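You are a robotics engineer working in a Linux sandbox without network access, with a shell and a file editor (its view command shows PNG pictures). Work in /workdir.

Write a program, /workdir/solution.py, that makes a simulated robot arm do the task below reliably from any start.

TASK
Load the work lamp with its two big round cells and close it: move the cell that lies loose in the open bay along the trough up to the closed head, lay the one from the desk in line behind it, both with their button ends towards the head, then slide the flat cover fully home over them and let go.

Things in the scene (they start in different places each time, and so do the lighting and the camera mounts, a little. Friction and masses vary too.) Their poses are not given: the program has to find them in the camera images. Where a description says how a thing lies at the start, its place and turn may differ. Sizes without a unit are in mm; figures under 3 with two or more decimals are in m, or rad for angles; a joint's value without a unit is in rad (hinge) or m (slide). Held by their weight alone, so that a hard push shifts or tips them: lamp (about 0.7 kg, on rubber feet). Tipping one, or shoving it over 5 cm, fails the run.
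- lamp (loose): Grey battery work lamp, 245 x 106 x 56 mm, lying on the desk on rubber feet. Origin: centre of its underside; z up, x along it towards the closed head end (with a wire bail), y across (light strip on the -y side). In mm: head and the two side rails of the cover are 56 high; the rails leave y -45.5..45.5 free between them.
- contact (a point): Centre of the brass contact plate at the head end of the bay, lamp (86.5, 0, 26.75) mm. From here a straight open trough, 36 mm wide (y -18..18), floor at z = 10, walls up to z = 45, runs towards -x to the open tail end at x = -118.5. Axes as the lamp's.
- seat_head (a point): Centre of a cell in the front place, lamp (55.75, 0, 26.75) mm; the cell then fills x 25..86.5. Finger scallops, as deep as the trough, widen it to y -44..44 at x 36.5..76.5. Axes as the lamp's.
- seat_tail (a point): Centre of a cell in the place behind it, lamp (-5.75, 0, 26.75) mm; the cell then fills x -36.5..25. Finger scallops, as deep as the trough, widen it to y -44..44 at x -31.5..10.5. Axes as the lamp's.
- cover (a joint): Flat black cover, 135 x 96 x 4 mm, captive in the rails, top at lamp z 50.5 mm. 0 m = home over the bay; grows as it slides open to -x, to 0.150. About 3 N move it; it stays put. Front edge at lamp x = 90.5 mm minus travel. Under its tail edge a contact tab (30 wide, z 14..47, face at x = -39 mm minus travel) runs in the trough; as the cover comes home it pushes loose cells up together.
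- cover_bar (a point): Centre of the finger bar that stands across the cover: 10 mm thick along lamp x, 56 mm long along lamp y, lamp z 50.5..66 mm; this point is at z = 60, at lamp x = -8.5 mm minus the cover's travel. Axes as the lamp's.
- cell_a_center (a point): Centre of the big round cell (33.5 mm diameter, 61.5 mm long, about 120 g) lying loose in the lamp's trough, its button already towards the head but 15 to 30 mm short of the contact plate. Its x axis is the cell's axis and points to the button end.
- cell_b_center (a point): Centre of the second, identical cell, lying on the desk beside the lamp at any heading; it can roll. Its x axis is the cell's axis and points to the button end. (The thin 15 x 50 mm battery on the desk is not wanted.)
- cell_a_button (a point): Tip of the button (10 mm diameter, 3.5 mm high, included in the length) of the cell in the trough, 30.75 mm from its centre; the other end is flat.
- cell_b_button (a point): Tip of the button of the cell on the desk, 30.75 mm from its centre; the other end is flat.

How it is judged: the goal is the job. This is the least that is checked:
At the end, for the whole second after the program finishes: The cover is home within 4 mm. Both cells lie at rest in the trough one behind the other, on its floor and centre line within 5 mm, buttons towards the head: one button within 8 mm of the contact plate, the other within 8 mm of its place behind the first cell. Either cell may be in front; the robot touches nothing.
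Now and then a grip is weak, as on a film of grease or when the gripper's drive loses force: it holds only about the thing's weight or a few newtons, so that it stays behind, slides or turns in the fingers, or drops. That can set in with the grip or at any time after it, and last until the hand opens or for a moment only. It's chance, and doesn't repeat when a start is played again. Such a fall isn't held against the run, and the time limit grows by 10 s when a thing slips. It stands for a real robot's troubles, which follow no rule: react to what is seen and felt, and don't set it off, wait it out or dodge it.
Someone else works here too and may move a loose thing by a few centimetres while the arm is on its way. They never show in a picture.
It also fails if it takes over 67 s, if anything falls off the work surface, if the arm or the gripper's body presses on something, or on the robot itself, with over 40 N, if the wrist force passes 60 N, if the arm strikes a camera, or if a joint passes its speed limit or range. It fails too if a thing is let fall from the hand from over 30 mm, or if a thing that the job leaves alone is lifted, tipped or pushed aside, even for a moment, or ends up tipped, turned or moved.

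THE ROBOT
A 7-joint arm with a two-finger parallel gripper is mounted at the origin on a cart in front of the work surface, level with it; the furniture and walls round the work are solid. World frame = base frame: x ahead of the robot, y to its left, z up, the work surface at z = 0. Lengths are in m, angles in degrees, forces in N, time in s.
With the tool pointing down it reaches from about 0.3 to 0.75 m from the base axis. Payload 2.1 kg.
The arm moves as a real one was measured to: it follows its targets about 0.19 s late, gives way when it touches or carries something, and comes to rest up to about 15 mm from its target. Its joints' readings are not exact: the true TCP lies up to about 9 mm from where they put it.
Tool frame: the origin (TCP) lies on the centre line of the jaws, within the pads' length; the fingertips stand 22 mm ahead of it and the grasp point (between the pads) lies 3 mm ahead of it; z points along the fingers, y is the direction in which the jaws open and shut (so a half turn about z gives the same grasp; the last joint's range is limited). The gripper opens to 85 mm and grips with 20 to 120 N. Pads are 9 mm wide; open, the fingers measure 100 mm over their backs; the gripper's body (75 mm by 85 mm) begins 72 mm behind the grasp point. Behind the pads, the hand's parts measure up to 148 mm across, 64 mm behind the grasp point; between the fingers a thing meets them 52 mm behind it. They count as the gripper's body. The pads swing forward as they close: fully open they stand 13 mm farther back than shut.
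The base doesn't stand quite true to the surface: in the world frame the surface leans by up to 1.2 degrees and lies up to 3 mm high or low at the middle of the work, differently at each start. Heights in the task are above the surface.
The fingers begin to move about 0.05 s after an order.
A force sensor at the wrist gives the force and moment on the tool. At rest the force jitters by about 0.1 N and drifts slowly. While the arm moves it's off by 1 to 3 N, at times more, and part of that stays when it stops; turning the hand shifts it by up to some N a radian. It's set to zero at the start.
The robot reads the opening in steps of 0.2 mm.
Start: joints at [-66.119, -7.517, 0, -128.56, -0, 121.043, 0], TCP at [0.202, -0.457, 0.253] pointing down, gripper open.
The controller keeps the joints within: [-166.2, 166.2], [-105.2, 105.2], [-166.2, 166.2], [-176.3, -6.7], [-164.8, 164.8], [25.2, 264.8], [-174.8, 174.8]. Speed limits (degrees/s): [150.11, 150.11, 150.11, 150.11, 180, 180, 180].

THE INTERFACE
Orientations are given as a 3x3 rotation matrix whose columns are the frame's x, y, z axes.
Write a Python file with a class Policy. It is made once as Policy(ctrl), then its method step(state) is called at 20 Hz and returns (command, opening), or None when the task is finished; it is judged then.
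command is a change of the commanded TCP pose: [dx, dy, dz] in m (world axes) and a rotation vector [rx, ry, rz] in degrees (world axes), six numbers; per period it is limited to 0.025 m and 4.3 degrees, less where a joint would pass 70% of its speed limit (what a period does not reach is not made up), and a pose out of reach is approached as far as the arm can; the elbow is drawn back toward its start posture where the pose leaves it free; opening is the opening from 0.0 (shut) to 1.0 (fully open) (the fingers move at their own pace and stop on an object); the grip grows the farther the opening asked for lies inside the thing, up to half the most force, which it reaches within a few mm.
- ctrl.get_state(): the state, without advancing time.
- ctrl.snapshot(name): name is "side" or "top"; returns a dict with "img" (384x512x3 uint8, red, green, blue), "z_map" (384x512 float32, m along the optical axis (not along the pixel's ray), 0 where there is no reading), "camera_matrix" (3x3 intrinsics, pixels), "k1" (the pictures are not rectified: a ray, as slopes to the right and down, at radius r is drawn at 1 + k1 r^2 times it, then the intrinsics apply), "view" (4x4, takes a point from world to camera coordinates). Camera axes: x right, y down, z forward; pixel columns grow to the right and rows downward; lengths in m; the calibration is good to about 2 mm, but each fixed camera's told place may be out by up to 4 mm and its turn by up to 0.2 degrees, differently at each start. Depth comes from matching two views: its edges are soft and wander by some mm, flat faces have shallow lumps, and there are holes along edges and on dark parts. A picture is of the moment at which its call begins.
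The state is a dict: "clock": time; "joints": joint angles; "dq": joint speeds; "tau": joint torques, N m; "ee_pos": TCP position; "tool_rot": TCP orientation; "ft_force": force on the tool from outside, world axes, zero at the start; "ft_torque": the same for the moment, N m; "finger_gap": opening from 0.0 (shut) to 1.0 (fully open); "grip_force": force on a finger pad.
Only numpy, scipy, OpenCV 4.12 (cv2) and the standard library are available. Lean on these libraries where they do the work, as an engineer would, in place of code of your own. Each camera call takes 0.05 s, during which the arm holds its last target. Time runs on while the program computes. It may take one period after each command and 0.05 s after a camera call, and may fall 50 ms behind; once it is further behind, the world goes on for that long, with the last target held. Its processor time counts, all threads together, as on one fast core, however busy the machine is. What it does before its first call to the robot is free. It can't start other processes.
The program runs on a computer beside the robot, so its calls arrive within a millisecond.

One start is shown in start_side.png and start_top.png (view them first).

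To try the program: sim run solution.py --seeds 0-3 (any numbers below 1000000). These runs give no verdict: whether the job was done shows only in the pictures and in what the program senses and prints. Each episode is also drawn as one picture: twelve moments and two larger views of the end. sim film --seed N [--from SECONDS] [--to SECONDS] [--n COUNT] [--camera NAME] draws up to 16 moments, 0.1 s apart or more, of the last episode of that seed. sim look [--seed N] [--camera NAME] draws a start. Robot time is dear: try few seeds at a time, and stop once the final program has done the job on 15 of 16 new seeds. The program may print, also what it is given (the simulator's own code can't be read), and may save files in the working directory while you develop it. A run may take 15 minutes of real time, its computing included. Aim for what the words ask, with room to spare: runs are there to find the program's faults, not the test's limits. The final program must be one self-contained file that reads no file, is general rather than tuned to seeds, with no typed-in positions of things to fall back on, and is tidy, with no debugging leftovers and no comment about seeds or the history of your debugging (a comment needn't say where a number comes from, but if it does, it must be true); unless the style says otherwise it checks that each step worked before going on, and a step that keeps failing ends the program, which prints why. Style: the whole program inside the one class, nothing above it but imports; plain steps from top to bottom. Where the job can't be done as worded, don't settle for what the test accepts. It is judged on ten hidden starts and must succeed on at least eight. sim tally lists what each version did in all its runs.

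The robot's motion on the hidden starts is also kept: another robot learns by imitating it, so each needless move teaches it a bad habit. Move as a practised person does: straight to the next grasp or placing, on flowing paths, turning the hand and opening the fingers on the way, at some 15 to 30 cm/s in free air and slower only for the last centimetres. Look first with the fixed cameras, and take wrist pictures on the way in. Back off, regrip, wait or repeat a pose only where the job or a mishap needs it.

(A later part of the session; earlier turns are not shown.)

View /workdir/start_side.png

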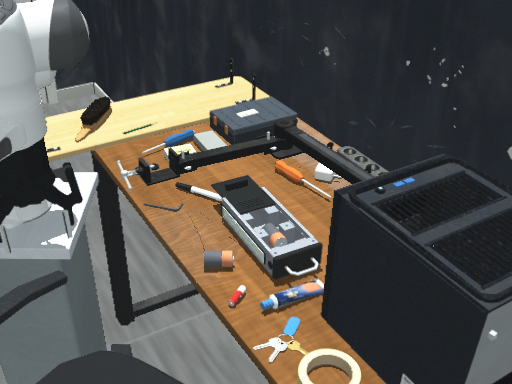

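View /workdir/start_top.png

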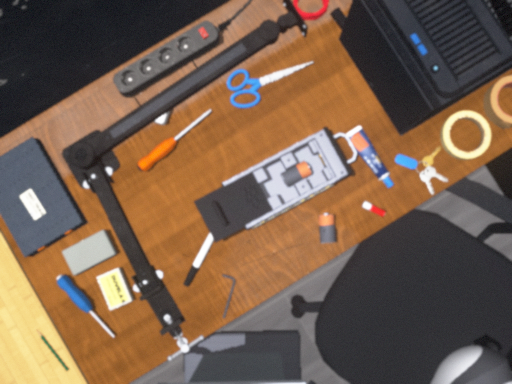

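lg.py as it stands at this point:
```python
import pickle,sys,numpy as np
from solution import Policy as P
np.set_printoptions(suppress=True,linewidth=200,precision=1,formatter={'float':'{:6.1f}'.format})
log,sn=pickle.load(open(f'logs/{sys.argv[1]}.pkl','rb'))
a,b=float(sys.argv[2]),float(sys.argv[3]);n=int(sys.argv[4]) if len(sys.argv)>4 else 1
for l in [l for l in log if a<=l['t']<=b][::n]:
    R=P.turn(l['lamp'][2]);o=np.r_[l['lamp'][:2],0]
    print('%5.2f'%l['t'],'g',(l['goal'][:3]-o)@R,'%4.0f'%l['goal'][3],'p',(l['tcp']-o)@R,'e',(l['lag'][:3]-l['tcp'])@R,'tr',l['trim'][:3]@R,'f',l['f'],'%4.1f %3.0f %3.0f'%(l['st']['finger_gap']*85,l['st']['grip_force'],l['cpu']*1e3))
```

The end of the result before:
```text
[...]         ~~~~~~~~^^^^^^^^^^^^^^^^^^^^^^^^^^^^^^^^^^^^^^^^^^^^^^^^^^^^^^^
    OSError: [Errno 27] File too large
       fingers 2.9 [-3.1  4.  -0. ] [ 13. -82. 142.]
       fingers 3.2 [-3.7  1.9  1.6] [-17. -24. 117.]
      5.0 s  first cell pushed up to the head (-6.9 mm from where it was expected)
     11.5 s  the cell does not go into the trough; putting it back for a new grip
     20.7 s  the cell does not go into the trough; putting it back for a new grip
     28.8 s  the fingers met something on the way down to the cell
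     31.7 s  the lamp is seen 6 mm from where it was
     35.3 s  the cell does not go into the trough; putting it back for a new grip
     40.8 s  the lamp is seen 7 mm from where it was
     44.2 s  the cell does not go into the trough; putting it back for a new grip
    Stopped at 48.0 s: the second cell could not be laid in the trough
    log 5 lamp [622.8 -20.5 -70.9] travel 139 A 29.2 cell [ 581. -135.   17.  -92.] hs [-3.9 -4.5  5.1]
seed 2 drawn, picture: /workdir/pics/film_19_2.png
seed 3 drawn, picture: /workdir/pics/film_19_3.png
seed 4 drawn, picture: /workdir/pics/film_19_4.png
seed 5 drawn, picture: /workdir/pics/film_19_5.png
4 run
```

```bash
cd /workdir; rm logs/5.pkl; touch logs/5.pkl; python3 lg.py 4 2.8 5; echo; python3 lg.py 4 9.3 15.2 2; echo; python3 lg.py 3 12.4 15.1 2;echo; python3 lg.py 2 12.5 13.6
```

View /workdir/pics/film_19_2.png

View /workdir/pics/film_19_5.png

```text
 2.89 g [ -15.6   -0.3   94.2]  -76 p [  -8.4  -31.6  124.1] e [   3.8    4.8   -5.9] tr [   3.1   16.9   -7.0] f [  -1.0   -0.3   -0.3]  0.0   0  18
 2.99 g [ -15.8   -0.0   92.0]  -76 p [ -16.6  -15.2  112.9] e [   4.6    3.4   -5.0] tr [   3.8   17.3   -7.7] f [   0.5    0.8    0.3]  0.0   0   1
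 3.04 g [ -15.8    0.1   88.5]  -76 p [ -19.5   -8.5  107.2] e [   4.4    2.2   -3.6] tr [   4.5   17.4   -8.4] f [   0.5    0.7    0.8]  0.0   0   1
 3.09 g [ -15.8    0.2   85.0]  -76 p [ -21.5   -2.9  101.5] e [   4.0    0.8   -1.8] tr [   5.5   17.2   -8.9] f [  -0.6    0.6    0.4]  0.0   0   0
 3.14 g [ -15.9    0.2   81.5]  -76 p [ -22.6    1.5   96.0] e [   3.3   -0.9   -0.0] tr [   6.6   16.9   -8.9] f [   0.3    0.2    0.6]  0.0   0   1
 3.19 g [ -15.9    0.3   78.0]  -76 p [ -22.7    4.6   90.6] e [   2.5   -2.0    1.3] tr [   7.5   16.2   -8.4] f [  -0.0    0.0    0.4]  0.0   0   1
 3.24 g [ -15.9    0.3   74.5]  -76 p [ -22.0    6.5   85.5] e [   1.6   -2.5    2.1] tr [   8.1   15.2   -7.6] f [   0.6    0.2   -0.0]  0.0   0   1
 3.29 g [ -15.9    0.2   71.0]  -76 p [ -20.6    7.5   80.7] e [   0.8   -2.7    2.6] tr [   8.4   14.2   -6.6] f [   0.7    0.2   -0.2]  0.0   0   1
 3.34 g [ -15.9    0.2   67.5]  -76 p [ -18.7    7.7   76.3] e [  -0.1   -2.6    2.7] tr [   8.4   13.2   -5.6] f [   0.8    0.6    0.8]  0.0   0   1
 3.39 g [ -15.8    0.2   64.0]  -76 p [ -16.7    7.5   72.4] e [  -0.7   -2.3    2.6] tr [   8.1   12.3   -4.6] f [   0.6   -0.2    0.6]  0.0   0   1
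 3.44 g [ -15.6    0.1   60.5]  -76 p [ -14.9    6.9   69.0] e [  -1.2   -2.0    2.2] tr [   7.6   11.5   -3.7] f [   0.2   -0.6    0.5]  0.0   0   1
 3.49 g [ -14.9    0.1   57.1]  -76 p [ -13.4    6.4   66.1] e [  -1.5   -1.9    1.7] tr [   6.9   10.7   -3.0] f [   0.4   -0.9    0.3]  0.0   0   0
 3.54 g [ -13.8    0.1   53.8]  -76 p [ -12.2    6.2   63.6] e [  -1.7   -2.0    1.1] tr [   6.2    9.9   -2.5] f [   0.5    0.2    0.4]  0.0   0   1
 3.59 g [ -11.9    0.0   50.8]  -76 p [ -11.3    6.1   61.5] e [  -1.7   -2.1    0.5] tr [   5.5    9.0   -2.3] f [   0.7   -0.4    0.7]  0.0   0   1
 3.64 g [  -9.3    0.0   48.5]  -76 p [ -10.8    6.2   59.4] e [  -1.5   -2.3   -0.0] tr [   4.8    8.0   -2.3] f [   0.8   -0.6    0.9]  0.0   0   1
 3.69 g [  -6.2    0.0   47.0]  -76 p [ -10.4    6.4   57.4] e [  -1.2   -2.4   -0.4] tr [   4.3    7.0   -2.5] f [   0.5   -0.5    0.8]  0.0   0   1
 3.74 g [  -2.8    0.0   46.2]  -76 p [ -10.0    6.6   55.3] e [  -0.8   -2.5   -0.6] tr [   4.0    6.0   -2.7] f [   0.4   -0.4    0.5]  0.0   0   1
 3.79 g [   0.0    0.0   46.0]  -76 p [  -9.4    6.5   53.0] e [  -0.4   -2.3   -0.6] tr [   3.8    5.0   -3.0] f [  -0.2   -0.4    0.7]  0.0   0   1
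 3.84 g [   0.2   -0.0   46.0]  -76 p [  -8.3    6.1   50.8] e [  -0.0   -2.1   -0.4] tr [   3.8    4.1   -3.2] f [  -0.4   -0.6    1.0]  0.0   0   1
 3.89 g [   2.2   -0.0   46.0]  -76 p [  -6.5    5.4   48.6] e [   0.2   -1.7   -0.1] tr [   3.8    3.4   -3.2] f [  -0.4    0.3   -0.1]  0.0   0   1
 3.94 g [   4.2   -0.0   46.0]  -76 p [  -4.2    4.4   46.8] e [  -0.0   -1.1    0.3] tr [   3.8    2.9   -3.1] f [  -0.2    0.9   -0.3]  0.0   0   1
 3.99 g [   6.2   -0.0   46.0]  -76 p [  -1.6    3.3   45.3] e [  -0.4   -0.6    0.6] tr [   3.6    2.6   -2.8] f [  -0.1    0.5   -0.8]  0.0   0   0
 4.04 g [   8.2   -0.0   46.0]  -76 p [   1.1    2.1   44.3] e [  -0.7   -0.2    0.8] tr [   3.3    2.5   -2.5] f [  -0.7    1.0    0.3]  0.0   1   0
 4.09 g [  10.2   -0.0   46.0]  -76 p [   3.5    1.1   43.8] e [  -0.8    0.0    0.7] tr [   2.9    2.5   -2.1] f [   0.7    0.4   -0.7]  0.0   0   1
 4.14 g [  12.2   -0.0   46.0]  -76 p [   5.6    0.4   43.6] e [  -0.7    0.2    0.6] tr [   2.6    2.6   -1.9] f [  -0.3   -0.1    0.3]  0.0   0   0
 4.19 g [  14.2   -0.0   46.0]  -76 p [   7.5   -0.1   43.7] e [  -0.5    0.2    0.6] tr [   2.4    2.7   -1.6] f [  -0.6    0.2    0.4]  0.0   0   1
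 4.24 g [  14.5   -0.0   46.0]  -76 p [   9.1   -0.7   43.6] e [  -0.2    0.3    0.6] tr [   2.3    2.9   -1.3] f [  -0.2    0.4    0.2]  0.0   0   0
 4.29 g [  15.4    0.0   46.0]  -76 p [  10.5   -1.2   43.6] e [   0.1    0.5    0.7] tr [   2.3    3.1   -0.9] f [  -0.6    0.8   -0.0]  0.0   0   1
 4.34 g [  16.3    0.0   46.0]  -76 p [  11.9   -1.8   43.6] e [   0.1    0.7    0.8] tr [   2.4    3.5   -0.5] f [  -0.2    0.9    0.1]  0.0   0   0
 4.39 g [  17.2    0.0   46.0]  -76 p [  13.2   -2.4   43.5] e [   0.1    0.9    0.8] tr [   2.5    3.9   -0.1] f [  -0.2    0.2    0.0]  0.0   0   1
 4.44 g [  18.1    0.0   46.0]  -76 p [  14.1   -2.7   43.5] e [   0.2    1.0    0.8] tr [   2.6    4.5    0.3] f [  -1.7    1.2    0.5]  0.0   1   0
 4.49 g [  19.0    0.0   46.0]  -76 p [  14.2   -2.6   43.6] e [   0.8    0.7    0.7] tr [   3.0    4.8    0.7] f [  -1.6    0.7   -0.3]  0.0   1   0
 4.54 g [  19.9    0.0   46.0]  -76 p [  14.2   -2.5   43.7] e [   1.1    0.6    0.7] tr [   3.5    5.2    1.0] f [  -1.7    0.4   -0.3]  0.0   1   0
 4.59 g [  20.8    0.0   46.0]  -76 p [  14.4   -2.3   43.9] e [   1.2    0.6    0.6] tr [   4.1    5.5    1.3] f [  -2.0    0.6   -0.4]  0.0   1   0
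 4.64 g [  21.7    0.0   46.0]  -76 p [  14.6   -2.0   44.1] e [   1.3    0.5    0.5] tr [   4.8    5.7    1.6] f [  -2.2    0.6   -0.0]  0.0   1   0
 4.69 g [  22.6    0.0   46.0]  -76 p [  14.9   -1.5   44.5] e [   1.4    0.3    0.3] tr [   5.5    5.8    1.7] f [  -2.6    0.5    0.2] -0.0   1   1
 4.74 g [  23.5    0.0   46.0]  -76 p [  15.3   -0.9   45.1] e [   1.6    0.0    0.1] tr [   6.3    5.9    1.8] f [  -3.0    0.9   -0.0] -0.0   2   1
 4.79 g [  19.2   -1.8   49.6]  -76 p [  20.5   -1.8   48.9] e [   1.7   -0.2   -0.2] tr [   7.2    5.7    1.7] f [  -4.0    0.4   -0.1] -0.0   2   1
 4.84 g [  17.1   -1.8   51.8]  -76 p [  20.9   -1.5   49.2] e [   1.9   -0.2   -0.2] tr [   8.1    5.6    1.6] f [  -4.6   -0.7    0.1]  0.0   2   1
 4.89 g [  15.2   -1.8   55.8]  -76 p [  21.2   -1.6   49.2] e [   1.3    0.0    0.0] tr [   8.8    5.7    1.6] f [  -3.3   -0.1    0.1]  0.0   2   1
 4.94 g [  13.7   -1.8   61.6]  -76 p [  21.1   -1.6   49.2] e [   0.5    0.0    0.3] tr [   9.1    5.7    1.8] f [  -2.2   -0.2   -0.3]  0.0   1   1
 4.99 g [  12.5   -1.8   69.0]  -76 p [  20.9   -1.5   49.1] e [  -0.4   -0.0    1.0] tr [   8.9    5.7    2.3] f [  -1.5   -0.8   -0.7]  0.0   1   1

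 9.34 g [ -14.0   -0.0   85.5]  -76 p [ -23.4  -11.6  110.2] e [   5.8    4.1   -7.3] tr [   2.7   10.4    0.6] f [  -0.5    0.5    1.0] 30.2  59   0
 9.44 g [ -14.0   -0.0   81.0]  -76 p [ -23.0   -3.0   98.9] e [   3.7    0.9   -2.5] tr [   5.0   11.2   -1.4] f [   0.2    0.6   -0.1] 30.2  59   0
 9.54 g [ -14.0   -0.0   76.5]  -76 p [ -21.0    0.9   88.1] e [   2.2   -0.3    0.5] tr [   6.6   11.2   -1.4] f [   0.7   -0.4   -1.4] 30.2  59   0
 9.64 g [ -14.0   -0.0   72.0]  -76 p [ -18.5    2.4   79.5] e [   1.0   -0.8    1.4] tr [   7.6   10.6   -0.5] f [   1.3   -0.4   -0.7] 30.2  59   0
 9.74 g [ -14.0   -0.0   67.5]  -76 p [ -15.9    2.7   73.6] e [   0.2   -0.8    1.2] tr [   7.9    9.9    0.6] f [   0.7   -0.4   -1.0] 30.2  59   0
 9.84 g [ -14.0   -0.0   63.0]  -76 p [ -13.9    2.3   69.7] e [  -0.3   -0.6    0.5] tr [   7.7    9.3    1.3] f [   0.5   -0.9   -0.6] 30.2  59   0
 9.94 g [ -14.0   -0.0   58.5]  -76 p [ -12.9    1.5   67.0] e [  -0.4   -0.3   -0.2] tr [   7.4    8.9    1.2] f [   0.8   -1.3   -0.7] 30.2  59   0
10.04 g [ -14.0   -0.6   54.0]  -76 p [ -12.5    1.0   64.5] e [  -0.5   -0.3   -0.7] tr [   6.9    8.6    0.7] f [  -0.1   -3.0    2.1] 30.2  60   0
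10.14 g [ -14.0   -1.8   49.5]  -76 p [ -12.2   -0.1   62.1] e [  -0.6    0.2   -1.4] tr [   6.4    8.8   -0.5] f [   0.2   -3.6    1.5] 30.2  60   0
10.24 g [ -14.0   -3.3   45.0]  -76 p [ -11.8   -1.0   58.8] e [  -0.9    0.2   -1.6] tr [   5.7    8.9   -1.9] f [   0.8   -4.6    1.8] 30.2  60   0
10.34 g [ -14.0   -4.6   40.5]  -76 p [ -11.5   -1.6   53.6] e [  -0.9   -0.2   -0.9] tr [   4.9    8.9   -2.9] f [   0.2   -3.1    0.7] 30.2  60   0
10.44 g [ -14.0   -5.7   38.5]  -76 p [ -11.9   -1.5   46.7] e [  -0.6   -0.9    0.2] tr [   4.3    8.3   -2.9] f [   0.5   -2.6    0.0] 30.2  59   0
10.54 g [ -14.0   -6.3   36.5]  -76 p [ -12.6   -1.5   39.7] e [  -0.3   -1.3    1.3] tr [   4.0    7.2   -2.0] f [   0.2   -1.9   -0.7] 30.2  59   0
10.64 g [ -12.8   -1.3   37.7]  -76 p [ -12.7   -1.5   37.8] e [  -0.4   -1.5   -0.4] tr [   3.6    5.7   -1.7] f [  -0.9   -4.6    7.6] 30.2  60   0
10.74 g [ -12.8   -1.3   39.2]  -76 p [ -12.5   -0.6   37.1] e [  -0.4   -1.2   -0.3] tr [   3.2    4.4   -2.1] f [   0.3   -0.8    0.7] 43.5   0   1
10.84 g [ -12.8   -1.3   46.7]  -76 p [ -12.5    0.8   37.1] e [  -0.1   -1.0    0.1] tr [   3.1    3.3   -2.1] f [   0.6   -1.3    0.7] 49.9   0   0
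10.94 g [ -12.8   -1.3   60.2]  -76 p [ -12.6    1.3   37.2] e [   0.0   -0.8    1.4] tr [   3.1    2.5   -1.1] f [   0.4   -1.1    0.9] 49.9   0   1
11.04 g [ -12.8   -1.3   78.7]  -76 p [ -12.3    1.7   38.2] e [  -0.3   -1.2    4.6] tr [   3.0    1.9    1.4] f [   0.2   -1.2    0.1] 49.9   0   0
11.14 g [ -12.8   -1.3   93.5]  -76 p [ -10.7    3.8   44.3] e [  -1.5   -3.2    8.5] tr [   2.5    0.9    4.4] f [  -0.1   -1.3   -0.9] 49.9   0   1
11.24 g [ -12.8   -1.3  105.4]  -76 p [  -9.4    4.6   57.5] e [  -2.4   -3.8   10.2] tr [   1.9   -0.2    7.1] f [   0.8   -1.4    0.0] 49.9   0   1
11.34 g [ -13.9   -1.3  111.8]  -76 p [  -8.6    5.1   76.5] e [  -2.8   -4.2    7.7] tr [   1.2   -1.3    9.4] f [   0.1   -1.5    0.1] 49.9   0   1
11.44 g [ -23.5   -1.2  115.7]  -76 p [  -8.5    4.9   96.6] e [  -2.6   -3.6    2.3] tr [   0.2   -2.6   10.7] f [   0.6   -0.6    1.6] 44.0   0   0
11.54 g [ -39.9   -1.1  118.1]  -76 p [  -9.4    4.4  112.8] e [  -3.2   -2.7   -2.2] tr [  -1.3   -4.1   10.0] f [   1.6   -1.0    1.9] 29.3   0   1
11.64 g [ -62.3   -0.9  119.5]  -76 p [ -14.3    4.2  122.4] e [  -4.7   -2.5   -3.8] tr [  -3.5   -5.4    8.2] f [   1.4   -1.2    1.4] 14.3   0   0
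11.74 g [ -87.3   -0.7  120.0]  -76 p [ -26.7    3.7  125.2] e [  -6.5   -2.5   -3.3] tr [  -5.3   -6.2    7.1] f [   1.2   -0.7    2.2]  0.5   0   0
11.84 g [-112.3   -0.5  119.7]  -76 p [ -48.4    2.5  123.5] e [  -6.2   -2.0   -1.4] tr [  -6.5   -6.6    6.8] f [   2.7   -1.0    1.2]  0.0   0   1
11.94 g [-137.2   -0.3  117.8]  -76 p [ -77.1    1.6  120.9] e [  -3.3   -1.6    0.2] tr [  -7.1   -6.8    6.8] f [   1.3   -0.3    1.7]  0.0   0   1
12.04 g [-157.5   -0.1  113.8]  -76 p [-107.6    1.0  119.4] e [   0.2   -1.2    0.4] tr [  -7.2   -7.0    6.8] f [  -0.2   -0.9    0.6]  0.0   0   1
12.14 g [-170.7   -0.0  107.4]  -76 p [-136.4    0.7  118.4] e [   2.9   -0.8   -0.6] tr [  -6.8   -7.1    6.8] f [  -0.5   -0.5    0.1]  0.0   0   1
12.24 g [-175.3   -0.0   99.8]  -76 p [-160.5   -0.3  116.5] e [   4.7    0.2   -2.0] tr [  -5.8   -7.1    6.4] f [   0.2   -0.1    0.3]  0.0   0   1
12.34 g [-175.7    0.0   92.0]  -76 p [-177.1   -1.9  112.4] e [   5.0    1.4   -2.6] tr [  -3.8   -6.7    5.4] f [  -0.7   -0.3    0.6]  0.0   0  49
12.49 g [-175.7    0.0   86.0]  -76 p [-185.3   -6.0  104.9] e [   3.5    3.4   -3.6] tr [  -1.0   -4.4    3.0] f [   0.6   -0.6   -0.5]  0.0   0   0
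12.59 g [-174.0    0.0   80.4]  -76 p [-183.5   -7.8  101.0] e [   1.6    3.4   -3.9] tr [   0.5   -1.9    0.1] f [   0.7   -1.0   -0.3]  0.0   0   1
12.69 g [-168.6    0.0   77.9]  -76 p [-179.9   -8.0   95.5] e [   0.6    3.1   -3.6] tr [   1.1    0.2   -2.3] f [   0.8   -0.9    0.8]  0.0   0   1
12.79 g [-163.5    0.0   77.5]  -76 p [-176.1   -7.5   88.2] e [   0.7    2.9   -2.1] tr [   1.5    2.0   -3.9] f [  -0.1   -0.0    0.4]  0.0   0   1
12.89 g [-159.5   -0.0   77.5]  -76 p [-171.8   -7.8   80.5] e [   1.1    5.5    0.3] tr [   2.2    2.0   -4.1] f [  -0.5   -0.6   -0.6]  0.0   0   1
12.99 g [-157.5   -0.0   77.5]  -76 p [-167.9   -7.4   77.6] e [   1.5    6.8   -0.3] tr [   3.2    2.0   -3.8] f [  -1.7   -7.6   13.9]  0.0   7   1
13.09 g [-149.0    0.0   77.5]  -76 p [-164.2   -6.5   78.2] e [   1.5    6.7   -0.8] tr [   4.7    2.0   -4.7] f [   0.2   -0.3    0.2]  0.0   0   1
13.19 g [-137.0    0.0   77.5]  -76 p [-160.9   -6.3   78.1] e [   1.9    6.6   -0.3] tr [   6.1    2.0   -5.0] f [  -1.1   -0.6    1.4] -0.0   1   1
13.29 g [-125.0    0.0   77.5]  -76 p [-155.9   -6.2   78.1] e [   3.2    6.4   -0.2] tr [   7.9    2.0   -5.2] f [  -3.7   -1.5    3.3]  0.0   2   0
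13.39 g [-113.0    0.0   77.5]  -76 p [-145.8   -6.1   78.1] e [   3.1    6.1   -0.3] tr [   9.5    2.0   -5.3] f [  -3.2   -0.8    2.1] -0.0   2   1
13.49 g [-101.0    0.0   77.5]  -76 p [-131.8   -6.2   78.2] e [   1.7    6.2   -0.4] tr [  10.3    2.0   -5.4] f [  -3.1   -1.2    2.4] -0.0   2   1
13.59 g [ -89.0    0.0   77.5]  -76 p [-116.5   -6.2   78.2] e [   0.1    6.2   -0.4] tr [  10.5    2.0   -5.6] f [  -2.1   -3.3    3.0]  0.0   3   0
13.69 g [ -77.0    0.0   77.5]  -76 p [-101.8   -6.4   78.3] e [  -0.9    6.4   -0.4] tr [  10.3    2.0   -5.8] f [  -2.1   -2.2    4.0]  0.0   3   1
13.79 g [ -65.0    0.0   77.5]  -76 p [ -88.6   -6.5   78.3] e [  -1.0    6.5   -0.4] tr [   9.8    2.0   -6.0] f [  -1.8   -2.5    4.2]  0.0   3   1
13.89 g [ -53.0    0.0   77.5]  -76 p [ -76.7   -6.6   78.4] e [  -0.6    6.6   -0.4] tr [   9.5    2.0   -6.2] f [  -2.8   -2.6    4.3]  0.0   3   1
13.99 g [ -41.0    0.0   77.5]  -76 p [ -65.6   -6.6   78.4] e [  -0.1    6.6   -0.5] tr [   9.4    2.0   -6.4] f [  -2.4   -2.8    4.1]  0.0   3   1
14.09 g [ -31.5    0.0   77.5]  -76 p [ -54.5   -6.7   78.5] e [   0.3    6.7   -0.5] tr [   9.5    2.0   -6.6] f [  -2.0   -1.5    4.3]  0.0   3   1
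14.19 g [ -28.1    0.0   77.5]  -76 p [ -43.1   -6.7   78.5] e [   0.2    6.7   -0.5] tr [   9.6    2.0   -6.9] f [  -2.4   -2.7    5.0]  0.0   3   0
14.29 g [ -26.9   -0.0   77.5]  -76 p [ -32.5   -6.8   78.5] e [  -0.8    6.8   -0.4] tr [   9.3    2.0   -7.2] f [  -2.2   -2.2    4.2]  0.0   3   1
14.39 g [ -24.7   -0.0   77.5]  -76 p [ -25.2   -6.8   78.5] e [  -1.5    6.8   -0.4] tr [   8.0    2.0   -7.5] f [  -1.0   -3.0    5.2]  0.0   4   1
14.49 g [ -22.5   -0.0   77.5]  -76 p [ -22.1   -6.8   78.5] e [  -1.1    6.8   -0.3] tr [   6.7    2.0   -7.9] f [  -1.5   -3.2    5.8]  0.0   4   1
14.59 g [ -20.3   -0.0   77.5]  -76 p [ -21.5   -6.7   78.5] e [  -0.4    6.7   -0.3] tr [   6.1    2.0   -8.2] f [  -2.0   -3.7    6.0]  0.0   4   1
14.69 g [ -18.1   -0.0   77.5]  -76 p [ -21.5   -6.7   78.5] e [   0.1    6.7   -0.3] tr [   6.0    2.0   -8.5] f [  -2.2   -3.6    6.2]  0.0   4   1
14.79 g [ -15.9   -0.0   77.5]  -76 p [ -21.0   -6.7   78.5] e [   0.3    6.7   -0.3] tr [   6.3    2.0   -8.9] f [  -2.3   -4.0    6.3]  0.0   4   1
14.89 g [ -13.7   -0.0   77.5]  -76 p [ -19.5   -6.7   78.5] e [   0.3    6.7   -0.3] tr [   6.7    2.0   -9.2] f [  -2.5   -3.7    6.4]  0.0   4   1
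14.99 g [ -11.5   -0.0   77.5]  -76 p [ -17.1   -6.8   78.5] e [   0.1    6.8   -0.3] tr [   6.9    2.0   -9.5] f [  -2.2   -4.2    6.5]  0.0   5   0
15.09 g [ -19.6   -6.8   80.9]  -76 p [ -14.6   -6.8   78.5] e [   0.1    3.0   -0.3] tr [   7.0    5.8   -9.9] f [  -5.0   -4.2    7.7]  0.0   5   1
15.19 g [ -24.0   -6.8   90.2]  -76 p [ -14.6   -6.8   78.5] e [  -0.0    0.6    0.1] tr [   7.2    7.0   -9.9] f [  -2.6   -4.0    6.5]  0.0   5   1

12.43 g [-176.9    0.0   92.0]  -76 p [-177.9   -2.0  112.8] e [   4.9    1.5   -2.8] tr [  -2.0   -6.2    5.2] f [   0.0   -0.3   -0.6]  0.0   0  51
12.57 g [-176.9    0.0   86.0]  -76 p [-186.2   -6.1  105.6] e [   3.4    3.4   -3.9] tr [   0.7   -3.9    2.5] f [   0.3   -0.4   -0.6]  0.0   0   1
12.68 g [-175.2    0.0   80.4]  -76 p [-184.4   -7.6  101.4] e [   1.5    3.2   -4.0] tr [   2.1   -1.5   -0.4] f [   0.3   -0.0    0.0]  0.0   0   1
12.78 g [-169.9    0.0   77.9]  -76 p [-180.9   -7.5   95.4] e [   0.6    2.9   -3.4] tr [   2.6    0.4   -2.7] f [   1.2   -0.4   -0.0]  0.0   0   1
12.88 g [-164.8   -0.0   77.5]  -76 p [-177.2   -6.7   87.8] e [   0.7    2.5   -1.8] tr [   2.9    2.0   -4.2] f [   0.8    0.1   -0.0]  0.0   0   0
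12.97 g [-160.8   -0.0   77.5]  -76 p [-172.9   -6.5   79.9] e [   1.0    4.4    0.5] tr [   3.6    2.0   -4.2] f [   0.8   -0.2   -0.2]  0.0   0   0
13.07 g [-158.8    0.0   77.5]  -76 p [-169.4   -5.9   78.1] e [   1.8    5.4   -0.7] tr [   4.8    2.0   -4.3] f [  -1.7   -6.5   12.1]  0.0   7   1
13.18 g [-150.3    0.0   77.5]  -76 p [-166.3   -5.3   78.4] e [   1.9    5.5   -0.8] tr [   6.6    2.0   -5.2] f [  -1.4   -1.2    4.7]  0.0   3   0
13.28 g [-138.3    0.0   77.5]  -76 p [-163.7   -5.4   78.5] e [   2.5    5.6   -0.5] tr [   8.5    2.0   -5.6] f [  -2.5   -0.6    2.6] -0.0   1   0
13.38 g [-126.3    0.0   77.5]  -76 p [-158.5   -5.4   78.5] e [   3.6    5.6   -0.4] tr [  10.6    2.0   -5.9] f [  -3.5   -0.8    2.9] -0.0   1   0
13.47 g [-114.3    0.0   77.5]  -76 p [-147.8   -5.4   78.6] e [   3.3    5.5   -0.5] tr [  12.2    2.0   -6.1] f [  -2.7   -0.6    3.0] -0.0   2   1
13.57 g [-102.3    0.0   77.5]  -76 p [-133.0   -5.5   78.6] e [   1.6    5.5   -0.6] tr [  13.0    2.0   -6.3] f [  -2.9   -1.1    2.4] -0.0   2   1
13.68 g [ -90.3    0.0   77.5]  -76 p [-117.0   -5.5   78.6] e [  -0.4    5.5   -0.6] tr [  13.1    2.0   -6.6] f [  -3.2   -1.7    3.6] -0.0   2   1
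13.78 g [ -78.3    0.0   77.5]  -76 p [-101.9   -5.5   78.7] e [  -1.5    5.5   -0.6] tr [  12.5    2.0   -6.8] f [  -1.8   -2.1    3.4] -0.0   2   1
13.88 g [ -66.3    0.0   77.5]  -76 p [ -88.5   -5.6   78.7] e [  -1.7    5.6   -0.6] tr [  11.7    2.0   -7.1] f [  -2.0   -2.1    3.6]  0.0   2   1
13.97 g [ -54.3    0.0   77.5]  -76 p [ -76.4   -5.6   78.8] e [  -1.4    5.6   -0.6] tr [  11.0    2.0   -7.4] f [  -2.7   -2.6    5.6]  0.0   3   1
14.07 g [ -42.3    0.0   77.5]  -76 p [ -65.0   -5.6   78.8] e [  -1.0    5.6   -0.6] tr [  10.5    2.0   -7.7] f [  -2.9   -1.2    4.4]  0.0   3   1
14.18 g [ -32.2    0.0   77.5]  -76 p [ -53.8   -5.7   78.8] e [  -0.7    5.7   -0.6] tr [  10.1    2.0   -8.1] f [  -2.2   -1.6    5.0]  0.0   3   1
14.28 g [ -28.3    0.0   77.5]  -76 p [ -42.6   -5.7   78.9] e [  -0.5    5.7   -0.7] tr [   9.8    2.0   -8.4] f [  -1.6   -2.6    4.5]  0.0   3   0
14.38 g [ -26.9   -0.0   77.5]  -76 p [ -32.2   -5.7   78.9] e [  -1.1    5.7   -0.6] tr [   9.2    2.0   -8.8] f [  -1.3   -2.5    5.7]  0.0   3   1
14.47 g [ -24.7   -0.0   77.5]  -76 p [ -27.1   -5.6   78.9] e [  -0.2    5.6   -0.5] tr [   8.5    2.0   -9.3] f [  -4.3   -2.7    7.0]  0.0   4   1
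14.57 g [ -22.5   -0.0   77.5]  -76 p [ -27.0   -5.5   78.9] e [   1.0    5.5   -0.4] tr [   9.4    2.0   -9.7] f [  -3.2   -3.1    6.8]  0.0   4   1
14.68 g [ -20.3   -0.0   77.5]  -76 p [ -26.9   -5.5   78.9] e [   1.1    5.5   -0.4] tr [  10.6    2.0  -10.2] f [  -4.4   -3.2    7.0]  0.0   4   1
14.78 g [ -18.1   -0.0   77.5]  -76 p [ -26.6   -5.4   78.8] e [   1.5    5.4   -0.4] tr [  12.0    2.0  -10.6] f [  -5.2   -3.1    7.3]  0.0   4   1
14.88 g [ -15.9   -0.0   77.5]  -76 p [ -26.4   -5.4   78.8] e [   2.1    5.4   -0.4] tr [  14.0    2.0  -11.0] f [  -7.1   -3.1    7.7]  0.0   4   1
14.97 g [ -27.4   -5.4   79.4]  -76 p [ -26.0   -5.4   78.8] e [   2.8    3.7   -0.4] tr [  16.5    3.8  -11.4] f [  -8.3   -3.3    8.1]  0.0   4   1
15.07 g [ -32.4   -5.4   84.8]  -76 p [ -25.3   -5.3   78.8] e [   2.2    1.3   -0.3] tr [  19.1    5.6  -11.8] f [  -6.9   -2.7    7.4] -0.0   4   1

12.52 g [-154.9   -0.1  113.5]  -63 p [-104.0    2.8  118.6] e [  -1.1   -2.7    0.9] tr [ -10.4   -6.9    7.2] f [   0.4   -0.5    0.5]  0.0   0   0
12.57 g [-162.2   -0.0  110.5]  -63 p [-118.5    3.3  118.1] e [   0.2   -3.0    0.5] tr [ -10.4   -7.2    7.3] f [  -0.0    0.0    0.3]  0.0   0   1
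12.62 g [-167.5   -0.0  107.0]  -63 p [-132.4    3.5  117.5] e [   1.5   -2.9   -0.1] tr [ -10.2   -7.4    7.3] f [  -0.7    0.4    0.2]  0.0   0   1
12.67 g [-170.6   -0.0  103.0]  -63 p [-145.3    3.2  116.7] e [   2.8   -2.5   -0.8] tr [  -9.9   -7.7    7.2] f [  -1.6    0.3    0.8]  0.0   0   1
12.72 g [-171.7   -0.0   99.4]  -63 p [-156.6    2.6  115.5] e [   3.8   -1.7   -1.5] tr [  -9.5   -7.9    7.0] f [  -2.6    0.7    0.8]  0.0   0   1
12.77 g [-171.7    0.0   98.0]  -63 p [-166.1    1.6  113.8] e [   4.5   -0.7   -2.1] tr [  -8.7   -8.0    6.6] f [  -1.4   -0.3    0.2]  0.0   0   1
12.82 g [-171.9    0.0   92.0]  -63 p [-173.5    0.3  111.6] e [   4.8    0.3   -2.4] tr [  -7.6   -7.9    6.1] f [  -0.2   -0.8   -0.3]  0.0   0  65
12.92 g [-171.9    0.0   89.0]  -63 p [-181.3   -2.9  105.9] e [   5.0    2.4   -2.7] tr [  -5.9   -7.1    5.2] f [   0.3    0.9   -0.9]  0.0   0   1
12.97 g [-171.9    0.0   86.0]  -63 p [-182.3   -4.8  103.4] e [   4.0    3.0   -2.8] tr [  -4.4   -6.0    4.1] f [   1.1    0.3   -0.7]  0.0   0   1
13.02 g [-171.7    0.0   83.0]  -63 p [-182.3   -6.4  101.5] e [   3.1    3.3   -3.1] tr [  -3.2   -4.8    2.9] f [   0.8   -0.2   -0.3]  0.0   0   1
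13.07 g [-170.2    0.0   80.4]  -63 p [-181.5   -7.5   99.7] e [   2.5    3.5   -3.5] tr [  -2.3   -3.5    1.7] f [   0.8   -0.6   -0.2]  0.0   0   1
13.12 g [-167.7    0.0   78.8]  -63 p [-180.3   -8.3   97.8] e [   2.1    3.5   -3.8] tr [  -1.6   -2.3    0.4] f [   1.0   -1.0   -0.1]  0.0   0   1
13.17 g [-164.9    0.0   77.9]  -63 p [-178.7   -8.6   95.6] e [   1.9    3.5   -3.9] tr [  -0.9   -1.2   -0.9] f [   0.9   -0.8   -0.2]  0.0   0   1
13.22 g [-161.9    0.0   77.6]  -63 p [-177.1   -8.6   92.8] e [   1.8    3.4   -3.7] tr [  -0.4   -0.1   -2.1] f [   0.9   -1.0    0.1]  0.0   0   1
13.27 g [-159.8   -0.0   77.5]  -63 p [-175.4   -8.7   89.6] e [   2.1    3.5   -3.0] tr [   0.3    1.0   -3.0] f [   1.2   -1.2   -0.6]  0.0   0   1
13.32 g [-157.8   -0.0   77.5]  -63 p [-173.6   -9.1   86.1] e [   2.4    5.1   -1.9] tr [   1.1    1.0   -3.6] f [   1.3   -1.4    0.3]  0.0   0   1
13.37 g [-155.8   -0.0   77.5]  -63 p [-171.6   -9.6   82.7] e [   2.6    6.8   -0.8] tr [   1.9    1.0   -3.9] f [   1.5   -0.6    0.3]  0.0   0   1
13.42 g [-153.8   -0.0   77.5]  -63 p [-169.3   -9.7   79.8] e [   2.6    8.1    0.1] tr [   2.9    1.0   -3.9] f [   1.1   -1.1   -0.3]  0.0   0   1
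13.47 g [-153.8    0.0   77.5]  -63 p [-166.9   -9.6   77.6] e [   2.4    8.8    0.7] tr [   3.8    1.0   -3.6] f [   1.3   -0.2   -0.6]  0.0   0   1
13.52 g [-165.7   -9.0   76.8]  -63 p [-164.3   -9.0   76.2] e [   2.1    6.3    0.8] tr [   4.6    3.5   -3.4] f [  -1.3   -6.3   13.3]  0.0   8   1
13.57 g [-168.1   -9.0   78.6]  -63 p [-161.7   -8.2   76.9] e [   1.7    4.1   -0.2] tr [   5.4    5.3   -3.5] f [   0.7   -1.4   -1.2]  0.0   0   1
```

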